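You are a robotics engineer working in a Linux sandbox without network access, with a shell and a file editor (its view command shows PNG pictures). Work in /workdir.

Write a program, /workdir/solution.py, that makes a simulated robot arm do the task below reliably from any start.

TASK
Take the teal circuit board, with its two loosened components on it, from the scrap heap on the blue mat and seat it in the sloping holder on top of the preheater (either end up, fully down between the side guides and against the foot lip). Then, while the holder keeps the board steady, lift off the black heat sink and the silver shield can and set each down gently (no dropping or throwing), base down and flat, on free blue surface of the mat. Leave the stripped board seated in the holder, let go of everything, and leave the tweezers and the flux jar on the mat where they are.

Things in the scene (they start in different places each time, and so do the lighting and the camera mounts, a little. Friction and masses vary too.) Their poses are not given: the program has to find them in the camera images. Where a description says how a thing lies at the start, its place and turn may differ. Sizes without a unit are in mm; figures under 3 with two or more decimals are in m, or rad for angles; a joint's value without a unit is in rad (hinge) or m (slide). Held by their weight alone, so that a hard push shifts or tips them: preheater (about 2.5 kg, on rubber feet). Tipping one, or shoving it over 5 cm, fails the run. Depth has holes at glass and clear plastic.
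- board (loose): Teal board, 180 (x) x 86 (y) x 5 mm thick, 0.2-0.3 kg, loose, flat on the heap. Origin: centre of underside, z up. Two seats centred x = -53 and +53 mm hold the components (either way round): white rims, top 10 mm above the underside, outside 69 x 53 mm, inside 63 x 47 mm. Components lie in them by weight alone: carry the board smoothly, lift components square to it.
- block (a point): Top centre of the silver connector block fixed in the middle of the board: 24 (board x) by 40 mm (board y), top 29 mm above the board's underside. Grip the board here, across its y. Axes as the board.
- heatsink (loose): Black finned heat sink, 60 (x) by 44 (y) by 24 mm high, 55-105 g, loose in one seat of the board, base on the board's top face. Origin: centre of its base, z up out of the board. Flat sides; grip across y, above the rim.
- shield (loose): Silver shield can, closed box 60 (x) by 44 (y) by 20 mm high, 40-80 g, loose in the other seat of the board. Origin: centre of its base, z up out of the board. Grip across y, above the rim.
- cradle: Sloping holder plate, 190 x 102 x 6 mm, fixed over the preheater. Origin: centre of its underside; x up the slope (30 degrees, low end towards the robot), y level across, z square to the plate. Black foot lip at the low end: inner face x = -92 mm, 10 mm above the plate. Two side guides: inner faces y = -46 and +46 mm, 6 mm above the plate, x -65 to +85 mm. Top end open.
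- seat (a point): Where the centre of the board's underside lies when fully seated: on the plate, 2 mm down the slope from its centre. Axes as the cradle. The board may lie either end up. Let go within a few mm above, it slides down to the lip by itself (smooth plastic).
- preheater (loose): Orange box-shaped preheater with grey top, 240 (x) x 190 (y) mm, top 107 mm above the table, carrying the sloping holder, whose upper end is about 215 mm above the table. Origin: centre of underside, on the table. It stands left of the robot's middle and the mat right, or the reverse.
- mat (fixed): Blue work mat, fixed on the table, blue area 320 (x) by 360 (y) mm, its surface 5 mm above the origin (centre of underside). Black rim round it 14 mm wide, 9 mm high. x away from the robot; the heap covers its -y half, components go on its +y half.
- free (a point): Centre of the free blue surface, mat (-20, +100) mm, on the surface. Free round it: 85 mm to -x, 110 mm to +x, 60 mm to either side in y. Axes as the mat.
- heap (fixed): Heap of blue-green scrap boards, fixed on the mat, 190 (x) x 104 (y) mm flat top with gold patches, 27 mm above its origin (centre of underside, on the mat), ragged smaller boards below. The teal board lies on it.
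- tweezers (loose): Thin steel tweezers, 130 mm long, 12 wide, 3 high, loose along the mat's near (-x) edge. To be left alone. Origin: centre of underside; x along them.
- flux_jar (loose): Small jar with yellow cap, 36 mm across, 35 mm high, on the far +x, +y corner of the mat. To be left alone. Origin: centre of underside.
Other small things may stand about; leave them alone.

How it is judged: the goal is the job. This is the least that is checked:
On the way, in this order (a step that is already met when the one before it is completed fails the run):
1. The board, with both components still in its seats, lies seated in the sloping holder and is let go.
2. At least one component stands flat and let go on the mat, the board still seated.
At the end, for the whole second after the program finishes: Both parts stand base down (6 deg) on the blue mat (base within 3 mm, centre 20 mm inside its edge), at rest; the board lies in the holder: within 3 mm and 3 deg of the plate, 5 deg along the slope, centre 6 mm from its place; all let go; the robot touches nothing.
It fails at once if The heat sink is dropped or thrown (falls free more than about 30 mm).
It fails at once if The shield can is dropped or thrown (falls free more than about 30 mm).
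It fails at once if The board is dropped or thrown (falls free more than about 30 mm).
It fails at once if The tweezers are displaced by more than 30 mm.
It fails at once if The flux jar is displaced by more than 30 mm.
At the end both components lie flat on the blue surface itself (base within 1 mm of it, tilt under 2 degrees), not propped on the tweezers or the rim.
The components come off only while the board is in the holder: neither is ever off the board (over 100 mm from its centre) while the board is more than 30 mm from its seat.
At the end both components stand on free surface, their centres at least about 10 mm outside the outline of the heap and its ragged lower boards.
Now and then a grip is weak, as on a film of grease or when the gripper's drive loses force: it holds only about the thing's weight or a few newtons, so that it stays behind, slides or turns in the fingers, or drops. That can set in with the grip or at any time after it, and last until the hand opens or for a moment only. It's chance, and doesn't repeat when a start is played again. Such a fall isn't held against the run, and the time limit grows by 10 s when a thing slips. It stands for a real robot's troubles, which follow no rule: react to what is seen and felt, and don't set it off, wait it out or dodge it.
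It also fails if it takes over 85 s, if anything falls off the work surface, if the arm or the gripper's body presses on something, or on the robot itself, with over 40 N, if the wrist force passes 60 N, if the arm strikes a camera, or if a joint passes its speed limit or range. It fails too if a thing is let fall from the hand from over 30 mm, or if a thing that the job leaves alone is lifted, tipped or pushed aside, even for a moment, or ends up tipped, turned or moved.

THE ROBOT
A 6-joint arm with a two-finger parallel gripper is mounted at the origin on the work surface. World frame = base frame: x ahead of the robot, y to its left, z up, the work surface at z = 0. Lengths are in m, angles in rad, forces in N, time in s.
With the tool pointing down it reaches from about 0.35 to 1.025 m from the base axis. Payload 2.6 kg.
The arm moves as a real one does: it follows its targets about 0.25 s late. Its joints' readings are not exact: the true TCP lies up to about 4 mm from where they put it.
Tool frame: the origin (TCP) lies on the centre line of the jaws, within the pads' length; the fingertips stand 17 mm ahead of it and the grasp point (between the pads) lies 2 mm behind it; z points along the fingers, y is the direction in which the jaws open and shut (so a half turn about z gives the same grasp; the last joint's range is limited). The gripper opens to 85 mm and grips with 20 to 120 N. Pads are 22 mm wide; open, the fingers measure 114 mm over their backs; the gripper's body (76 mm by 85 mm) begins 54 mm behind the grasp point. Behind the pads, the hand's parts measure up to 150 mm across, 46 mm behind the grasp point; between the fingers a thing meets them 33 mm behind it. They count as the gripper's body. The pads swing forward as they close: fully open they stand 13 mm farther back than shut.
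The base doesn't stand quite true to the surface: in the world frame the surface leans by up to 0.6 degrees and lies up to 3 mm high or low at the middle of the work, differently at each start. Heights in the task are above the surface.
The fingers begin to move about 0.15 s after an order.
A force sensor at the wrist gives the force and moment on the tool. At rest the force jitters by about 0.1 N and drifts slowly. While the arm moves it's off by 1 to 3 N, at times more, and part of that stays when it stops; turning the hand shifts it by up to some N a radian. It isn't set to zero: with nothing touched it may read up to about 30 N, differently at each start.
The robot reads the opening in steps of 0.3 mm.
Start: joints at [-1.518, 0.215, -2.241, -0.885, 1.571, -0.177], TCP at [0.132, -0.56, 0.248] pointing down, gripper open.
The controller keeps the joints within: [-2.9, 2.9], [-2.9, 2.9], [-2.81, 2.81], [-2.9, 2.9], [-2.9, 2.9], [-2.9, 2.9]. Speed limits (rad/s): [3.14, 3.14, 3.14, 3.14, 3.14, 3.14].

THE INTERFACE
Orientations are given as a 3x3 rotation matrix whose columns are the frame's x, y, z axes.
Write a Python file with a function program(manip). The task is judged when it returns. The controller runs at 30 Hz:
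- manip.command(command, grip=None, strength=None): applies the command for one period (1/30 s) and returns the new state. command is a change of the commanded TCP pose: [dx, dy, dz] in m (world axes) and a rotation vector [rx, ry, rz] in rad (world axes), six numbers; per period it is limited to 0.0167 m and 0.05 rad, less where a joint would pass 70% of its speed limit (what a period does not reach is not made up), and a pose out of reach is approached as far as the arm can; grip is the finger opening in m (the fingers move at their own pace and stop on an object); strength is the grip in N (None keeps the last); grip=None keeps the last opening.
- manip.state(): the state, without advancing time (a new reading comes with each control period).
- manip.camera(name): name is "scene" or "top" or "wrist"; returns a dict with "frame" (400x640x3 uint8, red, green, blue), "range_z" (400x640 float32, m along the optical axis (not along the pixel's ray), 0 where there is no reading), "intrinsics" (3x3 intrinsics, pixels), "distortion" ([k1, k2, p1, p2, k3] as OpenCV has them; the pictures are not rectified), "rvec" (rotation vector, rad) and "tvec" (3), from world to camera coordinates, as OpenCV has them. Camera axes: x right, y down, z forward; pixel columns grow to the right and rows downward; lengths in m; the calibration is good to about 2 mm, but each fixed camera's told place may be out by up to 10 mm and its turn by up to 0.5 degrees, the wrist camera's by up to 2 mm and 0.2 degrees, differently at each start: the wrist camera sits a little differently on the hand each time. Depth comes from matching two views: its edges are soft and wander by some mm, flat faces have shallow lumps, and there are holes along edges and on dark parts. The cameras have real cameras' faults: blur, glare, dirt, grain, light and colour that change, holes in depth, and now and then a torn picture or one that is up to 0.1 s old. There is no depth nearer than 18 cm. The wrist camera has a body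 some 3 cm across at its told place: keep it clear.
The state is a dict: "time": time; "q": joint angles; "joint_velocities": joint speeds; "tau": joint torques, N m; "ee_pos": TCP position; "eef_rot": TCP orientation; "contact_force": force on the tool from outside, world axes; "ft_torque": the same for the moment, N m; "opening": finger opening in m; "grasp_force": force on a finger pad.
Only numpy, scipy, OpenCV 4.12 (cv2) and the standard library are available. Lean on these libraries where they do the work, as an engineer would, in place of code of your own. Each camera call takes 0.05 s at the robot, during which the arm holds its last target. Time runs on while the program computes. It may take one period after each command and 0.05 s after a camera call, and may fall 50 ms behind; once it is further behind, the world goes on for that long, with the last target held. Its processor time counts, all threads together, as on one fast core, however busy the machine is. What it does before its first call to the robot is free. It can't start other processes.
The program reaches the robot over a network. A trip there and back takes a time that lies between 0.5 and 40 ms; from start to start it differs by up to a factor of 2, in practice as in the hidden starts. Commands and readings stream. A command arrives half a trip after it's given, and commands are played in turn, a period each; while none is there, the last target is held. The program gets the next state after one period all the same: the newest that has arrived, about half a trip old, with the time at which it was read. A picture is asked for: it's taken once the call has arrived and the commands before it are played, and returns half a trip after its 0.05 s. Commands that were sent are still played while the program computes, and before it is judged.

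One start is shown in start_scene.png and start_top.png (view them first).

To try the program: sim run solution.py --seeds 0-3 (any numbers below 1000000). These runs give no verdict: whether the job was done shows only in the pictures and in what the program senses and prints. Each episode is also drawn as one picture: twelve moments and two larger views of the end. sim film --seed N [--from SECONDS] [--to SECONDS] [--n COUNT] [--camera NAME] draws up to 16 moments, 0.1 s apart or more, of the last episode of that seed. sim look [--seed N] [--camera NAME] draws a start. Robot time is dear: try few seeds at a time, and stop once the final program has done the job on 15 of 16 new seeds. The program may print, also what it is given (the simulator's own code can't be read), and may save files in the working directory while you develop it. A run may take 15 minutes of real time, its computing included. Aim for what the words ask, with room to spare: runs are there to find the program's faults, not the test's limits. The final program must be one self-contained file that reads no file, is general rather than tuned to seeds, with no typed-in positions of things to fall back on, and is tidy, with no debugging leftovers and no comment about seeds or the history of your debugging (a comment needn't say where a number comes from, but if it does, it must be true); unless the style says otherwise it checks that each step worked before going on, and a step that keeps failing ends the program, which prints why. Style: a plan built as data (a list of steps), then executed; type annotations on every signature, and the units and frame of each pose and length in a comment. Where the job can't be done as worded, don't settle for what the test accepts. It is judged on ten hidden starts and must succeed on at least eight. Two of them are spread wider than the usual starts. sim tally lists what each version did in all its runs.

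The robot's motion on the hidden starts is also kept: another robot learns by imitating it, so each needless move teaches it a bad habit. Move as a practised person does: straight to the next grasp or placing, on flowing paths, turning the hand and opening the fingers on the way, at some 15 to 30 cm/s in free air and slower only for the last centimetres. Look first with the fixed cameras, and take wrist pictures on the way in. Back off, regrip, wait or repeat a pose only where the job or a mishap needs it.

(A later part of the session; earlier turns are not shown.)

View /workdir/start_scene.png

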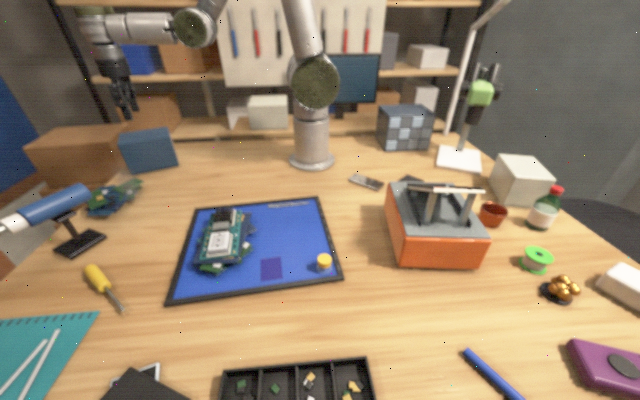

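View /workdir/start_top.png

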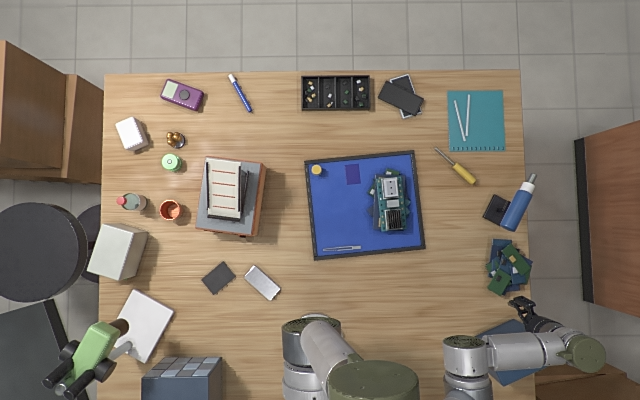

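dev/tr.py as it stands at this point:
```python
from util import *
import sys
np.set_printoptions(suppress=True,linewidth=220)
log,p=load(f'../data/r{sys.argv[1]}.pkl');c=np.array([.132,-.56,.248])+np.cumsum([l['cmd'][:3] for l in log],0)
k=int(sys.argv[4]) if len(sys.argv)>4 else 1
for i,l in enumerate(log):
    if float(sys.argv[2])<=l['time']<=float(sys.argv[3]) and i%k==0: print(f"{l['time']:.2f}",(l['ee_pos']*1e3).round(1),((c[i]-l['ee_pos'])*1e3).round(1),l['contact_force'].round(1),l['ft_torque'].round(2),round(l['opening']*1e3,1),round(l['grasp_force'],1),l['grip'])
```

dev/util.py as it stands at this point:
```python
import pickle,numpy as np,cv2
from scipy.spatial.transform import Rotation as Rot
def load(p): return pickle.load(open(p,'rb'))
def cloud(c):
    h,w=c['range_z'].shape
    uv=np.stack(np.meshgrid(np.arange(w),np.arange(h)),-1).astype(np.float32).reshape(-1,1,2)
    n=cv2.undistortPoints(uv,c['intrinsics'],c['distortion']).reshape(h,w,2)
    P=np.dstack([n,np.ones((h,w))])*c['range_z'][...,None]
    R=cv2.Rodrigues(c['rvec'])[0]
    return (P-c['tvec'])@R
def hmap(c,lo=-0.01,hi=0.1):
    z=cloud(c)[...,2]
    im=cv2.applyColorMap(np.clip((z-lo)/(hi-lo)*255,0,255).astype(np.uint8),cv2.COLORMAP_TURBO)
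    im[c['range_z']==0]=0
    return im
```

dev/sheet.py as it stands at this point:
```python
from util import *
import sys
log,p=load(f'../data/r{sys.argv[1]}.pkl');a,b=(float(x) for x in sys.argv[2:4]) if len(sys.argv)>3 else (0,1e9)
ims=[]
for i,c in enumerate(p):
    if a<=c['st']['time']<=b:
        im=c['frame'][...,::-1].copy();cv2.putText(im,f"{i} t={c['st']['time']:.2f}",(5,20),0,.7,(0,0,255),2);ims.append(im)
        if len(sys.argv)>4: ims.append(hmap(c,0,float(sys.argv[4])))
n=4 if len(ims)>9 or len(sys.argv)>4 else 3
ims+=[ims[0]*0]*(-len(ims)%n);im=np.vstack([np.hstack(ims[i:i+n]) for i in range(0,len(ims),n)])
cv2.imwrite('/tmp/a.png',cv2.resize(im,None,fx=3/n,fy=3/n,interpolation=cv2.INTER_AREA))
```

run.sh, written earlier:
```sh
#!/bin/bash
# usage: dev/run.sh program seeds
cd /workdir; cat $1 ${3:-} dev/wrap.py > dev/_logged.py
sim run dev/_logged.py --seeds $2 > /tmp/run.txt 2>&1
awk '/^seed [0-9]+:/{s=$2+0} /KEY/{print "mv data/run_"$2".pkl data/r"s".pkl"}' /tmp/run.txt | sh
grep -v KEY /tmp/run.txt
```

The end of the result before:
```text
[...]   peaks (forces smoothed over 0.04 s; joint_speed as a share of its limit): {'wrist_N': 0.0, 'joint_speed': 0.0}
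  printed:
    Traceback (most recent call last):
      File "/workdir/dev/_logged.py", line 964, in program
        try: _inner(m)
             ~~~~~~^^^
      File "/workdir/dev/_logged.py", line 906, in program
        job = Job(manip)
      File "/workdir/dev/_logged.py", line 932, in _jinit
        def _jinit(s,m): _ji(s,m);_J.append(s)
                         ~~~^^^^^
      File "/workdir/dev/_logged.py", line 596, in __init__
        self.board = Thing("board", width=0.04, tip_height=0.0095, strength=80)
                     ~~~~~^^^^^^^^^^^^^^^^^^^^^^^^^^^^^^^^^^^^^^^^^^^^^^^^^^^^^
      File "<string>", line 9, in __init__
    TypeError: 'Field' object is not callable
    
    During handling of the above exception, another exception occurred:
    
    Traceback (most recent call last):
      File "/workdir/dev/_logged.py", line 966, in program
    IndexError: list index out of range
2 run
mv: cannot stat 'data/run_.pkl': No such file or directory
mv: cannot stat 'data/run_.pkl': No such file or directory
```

```bash
cd /workdir; sed -i 's/field(default_factory=pose)  *#/field(default_factory=lambda: np.eye(4))  #/' solution.py; dev/run.sh solution.py 1,24 dev/dbg.py
```

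```text
seed 1: ran (25.9 s, 0.15 s of it while the program computed)
  peaks (forces smoothed over 0.04 s; joint_speed as a share of its limit): {'wrist_N': 13.14, 'joint_speed': 0.32}
  printed:
    3.38 loc B [495.6  58.1  31.8  -5.7   0.8  -0.1] d [  6.9 -13.6   1.9  -2.7   0.2  -0.6]
    3.79 loc B [496.   57.1  32.   -6.1   0.8  -0.2] d [ 0.5 -1.   0.2 -0.4 -0.  -0.1]
    5.38 GRIP 38.1 84.5 pitch 0.6
    6.92 loc H [ 492.4 -256.9  164.4   -1.7  -29.1    0. ] d [-0.4  6.4  2.8  1.3  0.3  0.2]
    6.92   held [ 1.   1.1  0.6  0.1 -0.1 -0.1]
    7.07 loc H [ 492.9 -256.7  164.5   -2.   -29.2    0.1] d [ 0.5  0.2 -0.1 -0.2 -0.  -0. ]
    7.07   held [ 0.  -0.  -0.   0.  -0.7 -0.1]
    7.31 loc H [ 492.7 -256.9  164.2   -2.   -29.2    0. ] d [-0.1 -0.1 -0.2 -0.1 -0.  -0.1]
    7.31   held [ 0.3 -0.1  1.4 -0.1  0.9  0. ]
    7.96   held [ 0.  -0.2  0.2  0.  -0.2 -0.1]
    9.10 TOUCH -0.4 [-3.42  1.05  3.75  0.01  0.13 -0.03] [ 0.2  0.3 -0.4  0.  -0.1  0. ]
    9.97 loc B [ 491.2 -256.9  163.3   -2.7  -29.2    0.4] d [ 0.2 -0.1 -0.1 -0.6 -0.   0. ]
    9.97 INPLACE board True [ 0.2 -0.1 -0.1 -0.6 -0.   0. ]
    9.97 loc B [ 491.2 -256.8  163.3   -2.6  -29.3    0.4] d [-0.   0.1 -0.1  0.1 -0.1  0.1]
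    11.45 GRIP 43.2 39.5 pitch -29.3
    12.48 loc B [ 490.2 -263.7  163.4   -4.7  -29.     1.7] d [-0.5 -7.   0.5 -1.9  0.3  0.2]
    12.48 INPLACE board False [-0.4 -6.9  0.2 -2.4  0.2  0.3]
    15.41 TOUCH 0.4 [-0.77 -0.12  3.28 -0.1   0.17 -0.01] [-0.1  0.3  0.4  0.  -0.1 -0. ]
    16.27 loc P [526.5 248.4   4.5   5.6   0.7   0.8] d [-1.   0.8  0.4 -0.4  0.2  0.2]
    16.27 INPLACE upper True [-1.   0.8  0.4 -0.4  0.2  0.2]
    18.19 loc B [ 491.2 -257.   163.3   -2.1  -29.3    0. ] d [ 0.3  6.8 -0.5  2.3 -0.3 -0.4]
    18.30 loc B [ 491.4 -256.8  163.4   -2.3  -29.3    0.2] d [ 0.2  0.2 -0.  -0.2 -0.   0.1]
    19.85 GRIP 42.8 37.2 pitch -26.3
    20.88 loc B [ 491.3 -257.6  163.6   -2.2  -29.2    0. ] d [ 0.1 -0.8  0.2  0.1  0.1 -0.1]
    20.88 INPLACE board True [ 0.4 -0.7  0.  -0.2 -0.  -0.1]
    23.50 TOUCH 6.5 [-2.44 -0.35 11.86 -0.27  0.37 -0.03] [ 0.6  0.2  5.9  0.  -0.3 -0. ]
    24.33 loc P [442.4 239.2   5.7   6.7   0.8   0.1] d [-1.7  0.4  0.5  0.7  0.3 -0.5]
    24.33 INPLACE lower True [-1.7  0.4  0.5  0.7  0.3 -0.5]
    The board is seated and both components stand on the mat.
seed 24: ran (28.84 s, 0.26 s of it while the program computed)
  peaks (forces smoothed over 0.04 s; joint_speed as a share of its limit): {'wrist_N': 30.65, 'joint_speed': 0.46}
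  printed:
    3.87 loc B [474.5 194.1  33.    4.7  -0.    0.6] d [ -4.5 -12.7   5.6  -4.3   0.1  -0.4]
    4.28 loc B [474.9 193.2  33.1   4.8  -0.1   0.4] d [ 0.3 -1.   0.1  0.1 -0.1 -0.1]
    5.72 GRIP 38.1 83.6 pitch 20.7
    7.24 loc H [ 462.8 -105.9  164.1   -9.4  -29.9    0.6] d [ 3.2  6.7  1.6  2.7 -0.1  1.1]
    7.24   held [ 1.   1.5  0.4 -0.  -0.3 -0. ]
    7.35 loc H [ 462.5 -106.   164.    -9.6  -29.9    0.6] d [-0.3 -0.2  0.  -0.2 -0.  -0.1]
    7.35   held [-0.1 -0.1  0.8  0.   0.1  0. ]
    7.62 loc H [ 462.3 -106.2  163.8   -9.6  -30.     0.5] d [-0.4 -0.3 -0.1 -0.  -0.1 -0.1]
    7.62   held [-0.2 -0.   0.4  0.1  0.  -0.1]
    8.31   held [-0.3 -0.3  0.6  0.1  0.5 -0. ]
    9.43 TOUCH 0.0 [-8.4   2.07  9.8   0.44  1.27 -0.01] [-0.1 -0.5 -0.1  0.  -0.1 -0.1]
    10.29 loc B [ 460.5 -106.6  163.1  -10.3  -30.     0.8] d [-0.1 -0.9  0.2 -0.7 -0.1 -0.1]
    10.29 INPLACE board True [-0.1 -0.9  0.2 -0.7 -0.1 -0.1]
    10.29 loc B [ 460.5 -106.8  163.1  -10.1  -30.     0.8] d [ 0.  -0.2  0.   0.2 -0.   0.1]
    11.91 GRIP 42.8 38.8 pitch -24.1
    12.94 loc B [ 459.9 -107.6  163.7  -10.   -30.     0.7] d [-0.1 -0.9  0.7  0.1  0.  -0.1]
    12.94 INPLACE board True [-0.2 -2.   0.9 -0.4 -0.1 -0.2]
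    15.81 TOUCH -0.1 [-1.14 -0.61  5.23 -0.21  0.28  0.  ] [-0.2  0.3 -0.2 -0.  -0.1  0. ]
    16.68 loc P [481.9 375.7   7.8   0.5  -0.3   0.1] d [ 0.4  1.1  0.1  0.5 -0.3 -0.8]
    16.68 INPLACE upper True [ 0.4  1.1  0.1  0.5 -0.3 -0.8]
    18.32 loc B [ 459.2 -107.6  161.8  -10.   -29.6    0.4] d [-1.5 -0.2 -1.3  0.   0.4 -0.2]
    19.99 GRIP 43.2 35.6 pitch 0.4
    21.06 loc B [ 453.6 -107.4  158.5  -10.   -29.3    0.6] d [-6.5 -0.7 -0.2 -0.   0.2  0.2]
    21.06 INPLACE board False [-8.2 -2.8 -0.5 -0.4  0.5 -0.2]
    23.73 TOUCH 0.5 [-0.72 -1.54  8.84 -0.51  1.19  0.18] [-0.6  0.2  0.3 -0.  -0.  -0. ]
    24.59 loc P [399.5 375.7   7.    0.5  -0.1   0.3] d [ 2.   1.1 -0.   0.5 -0.1 -0.7]
    24.59 INPLACE lower True [ 2.   1.1 -0.   0.5 -0.1 -0.7]
    24.8 s, inspect (board): it has been disturbed
    27.37 loc B [ 460.9 -106.8  163.    -9.8  -30.     0.6] d [ 8.4  1.8  0.5  0.2 -0.6  0.1]
    27.37 INPLACE board True [ 0.2 -1.1 -0.1 -0.2 -0.1 -0.1]
    The board is seated and both components stand on the mat.
seed 1 drawn, picture: /workdir/pics/film_36_1.png
seed 24 drawn, picture: /workdir/pics/film_36_24.png
2 run
```

```bash
cd /workdir/dev; python3 tr.py 1 19.7 24 3; echo; python3 - <<'E'
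from util import *
log,p=load('../data/r24.pkl');F=np.array([l['contact_force'] for l in log]);n=np.linalg.norm(F-F[0],axis=1)
print([(round(l['time'],2),round(x)) for l,x in zip(log,n) if x>10]);print(np.array([l['q'] for l in log]).min(0))
E
python3 tr.py 24 17.8 21 3; python3 sheet.py 1 12 25 .23; cp /tmp/a.png /tmp/b.png; python3 sheet.py 24 10 25 .23
```

View /tmp/b.png

View /tmp/a.png

```text
19.75 [ 431.3 -255.4  162.8] [ 0.5 -0.1 -0.9] [  1.  -14.6  -3.3] [-0.03  0.51 -0.26] 42.8 38.1 0.0
19.85 [ 431.4 -255.5  162.8] [ 0.4 -0.  -0.9] [  1.2 -13.2  -4.5] [ 0.18  0.52 -0.16] 42.8 37.2 0.0
19.95 [ 431.4 -255.5  162.8] [-1.4 -0.2  3. ] [  0.6 -13.3  -3.5] [ 0.14  0.55 -0.19] 42.8 37.3 0.0
20.05 [ 431.4 -255.5  162.8] [-4.  -0.3  8.4] [  0.5 -13.4  -3.5] [ 0.12  0.55 -0.2 ] 42.8 37.3 0.0
20.15 [ 431.4 -255.5  163.9] [-7.3 -0.5 14.4] [  2.4 -13.6  -7.4] [ 0.08  0.53 -0.22] 42.8 37.0 0.0
20.25 [ 429.3 -255.2  168.4] [-11.1  -0.8  23.2] [  2.8 -13.   -7.3] [ 0.09  0.55 -0.2 ] 42.8 37.0 0.0
20.35 [ 425.4 -255.6  175.3] [-6.8 10.4 33.8] [  2.7 -13.4  -7.6] [ 0.08  0.56 -0.2 ] 42.8 37.0 0.0
20.45 [ 421.7 -254.5  186.5] [ 7.4 30.5 35.4] [  2.5 -13.8  -8.4] [ 0.03  0.61 -0.24] 42.8 37.0 0.0
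20.55 [ 422.3 -247.7  201.3] [19.  47.1 28.3] [  1.2 -15.   -6.8] [-0.02  0.61 -0.26] 42.8 37.0 0.0
20.65 [ 428.3 -233.1  214.6] [23.6 57.4 17.1] [  1.6 -14.1  -6.8] [ 0.03  0.56 -0.23] 42.8 37.0 0.0
20.75 [ 437.  -213.6  223.8] [24.9 63.   6.4] [  1.9 -13.7  -6.9] [ 0.07  0.53 -0.22] 42.8 37.0 0.0
20.85 [ 446.5 -191.   228.2] [24.  65.6 -1.5] [  2.1 -14.2  -6.4] [ 0.06  0.51 -0.22] 42.8 37.0 0.0
21.02 [ 460.6 -147.6  227.1] [17.3 47.7 -5.3] [  3.1 -11.7  -7. ] [ 0.16  0.47 -0.17] 42.8 37.0 0.0
21.12 [ 466.6 -129.6  225.4] [17.1 55.2 -9.5] [  2.2 -13.2  -6.6] [ 0.03  0.51 -0.22] 42.8 37.0 0.0
21.23 [ 472.4 -109.9  222.1] [ 15.8  61.1 -12.8] [  1.6 -14.   -7.8] [ 0.03  0.48 -0.22] 42.8 37.0 0.0
21.32 [478.  -87.6 217.4] [ 13.3  64.5 -15.2] [  2.3 -13.7  -7.2] [ 0.03  0.45 -0.22] 42.8 37.0 0.0
21.43 [482.8 -63.6 211.6] [ 10.3  66.2 -17. ] [  2.7 -13.7  -6.7] [ 0.03  0.43 -0.21] 42.8 37.0 0.0
21.52 [486.6 -38.8 205. ] [  6.9  66.9 -18.3] [  1.9 -13.4  -7. ] [ 0.02  0.39 -0.22] 42.8 37.0 0.0
21.62 [489.2 -13.6 197.8] [  3.5  67.3 -19.3] [  2.3 -14.1  -7.2] [ 0.    0.35 -0.22] 43.9 4.4 0.0
21.73 [490.3  11.9 190. ] [  0.2  67.4 -19.7] [  2.7 -14.5  -5.3] [-0.01  0.33 -0.22] 42.5 37.4 0.0
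21.82 [490.3  37.3 182.1] [ -3.3  67.5 -19.9] [  2.8 -13.4  -5.9] [-0.02  0.3  -0.21] 42.5 37.4 0.0
21.93 [488.8  62.8 174. ] [ -6.7  67.3 -20. ] [  2.6 -13.8  -7.6] [-0.02  0.26 -0.22] 42.5 37.4 0.0
22.02 [486.1  88.3 165.9] [-10.1  66.8 -20.8] [  2.4 -13.4  -7.3] [-0.04  0.24 -0.22] 42.5 37.4 0.0
22.12 [482.4 113.5 158.6] [-13.6  65.6 -23.9] [  3.2 -13.   -8.1] [-0.03  0.2  -0.21] 42.5 37.4 0.0
22.23 [478.1 138.6 152.2] [-17.4  63.5 -29.9] [  3.7 -13.3  -6.5] [-0.04  0.15 -0.21] 42.5 37.4 0.0
22.32 [471.9 162.9 142.9] [-19.7  59.7 -36.7] [  3.  -13.3  -7.3] [-0.05  0.13 -0.22] 42.5 37.4 0.0
22.50 [459.5 201.5 121.3] [-13.5  34.6 -36.8] [  2.1 -12.6  -6.4] [ 0.03  0.08 -0.21] 42.5 37.4 0.0
22.60 [452.9 216.  107.7] [ -7.6  21.4 -43.3] [  2.8 -12.3  -6. ] [-0.03  0.07 -0.2 ] 42.5 37.4 0.0
22.70 [447.8 225.7  92.6] [ -2.6  11.9 -41.7] [  2.  -13.5  -7.2] [-0.    0.09 -0.21] 42.5 37.4 0.0
22.80 [445.6 230.7  76.9] [ -0.5   6.9 -32.5] [  2.3 -12.3  -7.2] [-0.02  0.03 -0.2 ] 42.5 37.4 0.0
22.90 [443.8 232.9  62.6] [  1.3   4.8 -22.3] [  3.1 -13.   -7.5] [-0.04  0.03 -0.2 ] 42.5 37.4 0.0
23.00 [442.9 234.   52.8] [  2.1   3.7 -16.4] [  2.6 -13.   -7.3] [-0.06  0.03 -0.2 ] 42.5 37.4 0.0
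23.10 [443.6 235.4  46.4] [  1.4   2.3 -13.2] [  2.4 -12.9  -7.8] [-0.05  0.02 -0.2 ] 42.5 37.4 0.0
23.20 [444.2 236.4  41. ] [ 0.7  1.4 -8.9] [  3.2 -12.9  -7.3] [-0.06  0.02 -0.2 ] 42.5 37.4 0.0
23.30 [444.3 237.   37. ] [ 0.7  0.8 -6. ] [  2.8 -12.9  -7.2] [-0.06  0.03 -0.21] 42.5 37.4 0.0
23.40 [445.  237.6  35.2] [0.  0.1 1.8] [  1.2 -13.6  -0.7] [-0.2   0.26 -0.22] 42.5 38.1 0.0
23.50 [445.8 238.   34.8] [-0.8 -0.4  2.2] [  0.4 -13.3   4.5] [-0.33  0.4  -0.23] 42.5 38.6 0.0
23.60 [445.8 238.   34.8] [-0.8 -0.3  2.2] [  1.6 -13.5   2.6] [-0.3   0.16 -0.22] 42.5 38.4 0.064
23.70 [445.8 238.   35.2] [-0.8 -0.4  1.8] [  3.3 -12.7  -6.1] [-0.04 -0.   -0.21] 44.9 0.0 0.064
23.80 [444.9 237.8  35. ] [ 0.3 -0.2  4.4] [  2.8 -13.3  -6.8] [-0.06  0.04 -0.2 ] 59.2 0.0 0.064
23.90 [445.1 238.1  36.3] [ 0.6 -0.5 12.4] [  2.6 -13.2  -6.8] [-0.05  0.05 -0.21] 63.9 0.0 0.064
24.00 [445.7 238.1  39.4] [ 1.1 -0.6 25.6] [  2.9 -12.4  -7.2] [-0.06  0.04 -0.2 ] 63.9 0.0 0.064

[(5.62, 26), (5.69, 15), (9.43, 10), (9.46, 18), (9.49, 28), (9.53, 35), (9.56, 31), (9.59, 31), (15.91, 11), (23.79, 16), (23.82, 16), (23.86, 16), (23.89, 15)]
[-1.5174299  -0.1860366  -2.75816956 -2.12239947  1.55268341 -0.34108883]
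17.82 [437.2  96.7 210.6] [-28.9 -61.5  15.9] [-3.2 -3.7  6.4] [0.03 0.21 0.14] 63.9 0.0 0.064
17.92 [427.3  73.8 218.9] [-28.2 -60.3  13.9] [-2.7 -4.9  6.6] [0.03 0.22 0.14] 63.9 0.0 0.064
18.02 [417.4  51.5 226.6] [-26.  -59.6  11.1] [-3.7 -3.7  6.1] [0.03 0.24 0.14] 63.9 0.0 0.064
18.12 [408.2  29.6 233.4] [-21.3 -59.7   6.9] [-4.1 -3.4  6.1] [0.03 0.24 0.13] 63.9 0.0 0.064
18.22 [400.4   7.8 238.8] [-15.7 -60.3   1.1] [-3.7 -3.3  5.7] [0.04 0.25 0.13] 63.9 0.0 0.064
18.32 [394.9 -14.1 242.3] [-12.1 -60.6  -7.2] [-3.3 -3.5  5.4] [0.04 0.26 0.14] 63.9 0.0 0.064
18.49 [388.1 -49.7 241.5] [ -4.4 -43.7 -22. ] [-3.  -4.2  5.5] [-0.01  0.26  0.14] 63.9 0.0 0.064
18.59 [387.2 -65.2 240.2] [  2.6 -32.7 -41.9] [-3.6 -3.7  7.4] [0.03 0.27 0.15] 63.9 0.0 0.064
18.69 [389.1 -79.3 230.6] [  5.8 -19.2 -47.3] [-3.3 -4.1  6.1] [-0.    0.26  0.14] 63.9 0.0 0.064
18.79 [392.1 -87.9 214.9] [  5.6 -10.8 -40. ] [-3.4 -3.8  6.5] [0.01 0.25 0.14] 63.9 0.0 0.064
18.89 [395.4 -92.5 199.9] [  4.3  -6.4 -30.7] [-3.1 -4.2  5.3] [0.02 0.23 0.14] 63.9 0.0 0.064
18.99 [398.3 -94.7 188.7] [  2.9  -4.3 -24. ] [-2.9 -3.9  5.6] [0.03 0.24 0.14] 63.9 0.0 0.064
19.09 [400.9 -96.1 180.5] [  0.6  -3.  -16.4] [-3.4 -3.8  5.6] [0.05 0.24 0.14] 63.9 0.0 0.064
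19.19 [402.3 -97.  174.8] [ -0.9  -2.1 -10.6] [-2.8 -3.4  5.8] [0.05 0.24 0.15] 63.9 0.0 0.064
19.29 [402.7 -97.8 171.1] [-1.3 -1.4 -7. ] [-2.7 -3.8  5.7] [0.04 0.23 0.14] 63.9 0.0 0.064
19.39 [402.3 -97.8 168.3] [-0.9 -1.3 -4.2] [-3.3 -3.9  6. ] [0.05 0.24 0.14] 63.9 0.0 0.064
19.49 [401.9 -98.  166.6] [-0.5 -1.1 -2.5] [-3.2 -3.5  6.2] [0.04 0.23 0.14] 63.9 0.0 0.064
19.59 [401.6 -98.3 165.7] [-0.1 -0.8 -1.5] [-3.  -3.9  6.1] [0.05 0.23 0.14] 63.9 0.0 0.0
19.69 [401.3 -98.6 165.1] [ 0.1 -0.5 -1. ] [-2.8 -3.9  6. ] [0.06 0.23 0.14] 63.9 0.0 0.0
19.79 [401.2 -98.8 164.8] [ 0.2 -0.3 -0.7] [-3.3 -4.   6.2] [0.05 0.22 0.15] 57.1 0.0 0.0
19.89 [401.2 -98.9 164.9] [ 0.2 -0.2 -0.8] [-6.2 -2.2 13.4] [0.43 0.9  0.18] 43.2 35.7 0.0
19.99 [401.2 -98.9 164.9] [ 0.2 -0.2 -0.8] [-5.1 -3.5  9.8] [0.21 0.63 0.17] 43.2 35.6 0.0
20.09 [401.2 -98.9 164.9] [-1.9  0.1  2.9] [-6.1 -2.9 11.1] [0.3  0.76 0.18] 43.2 35.7 0.0
20.19 [401.1 -99.  164.9] [-4.7  0.7  8.2] [-4.2 -2.6  9.6] [0.29 0.5  0.18] 43.2 35.6 0.0
20.29 [400.  -99.  166.6] [-7.4  1.2 13.4] [ 1.  -5.   6.5] [-0.15 -0.67  0.17] 43.2 35.5 0.0
20.39 [396.5 -98.3 170.2] [-10.8   2.2  22.4] [-2.8 -4.3  4.7] [0.05 0.2  0.14] 43.2 35.6 0.0
20.49 [391.8 -97.3 176.2] [-9.4 14.9 29.7] [-3.2 -4.6  4.6] [0.01 0.2  0.14] 43.2 35.6 0.0
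20.59 [387.2 -94.7 186.3] [-2.  34.9 25.3] [-3.7 -5.2  4.6] [-0.05  0.25  0.14] 43.2 35.6 0.0
20.69 [383.9 -85.2 196.5] [ 5.4 48.8 16.8] [-3.6 -4.7  5.8] [-0.02  0.26  0.13] 43.2 35.6 0.0
20.79 [382.7 -68.5 203. ] [11.3 55.7  9.5] [-4.  -4.1  5.4] [0.04 0.27 0.14] 43.2 35.6 0.0
20.89 [384.8 -49.  206.9] [15.3 59.4  2.8] [-3.2 -4.4  5.1] [0.03 0.24 0.14] 43.2 35.6 0.0
20.99 [388.4 -27.5 207.9] [18.  61.4 -2.1] [-2.5 -4.1  5.8] [0.05 0.22 0.15] 43.2 35.6 0.0
```

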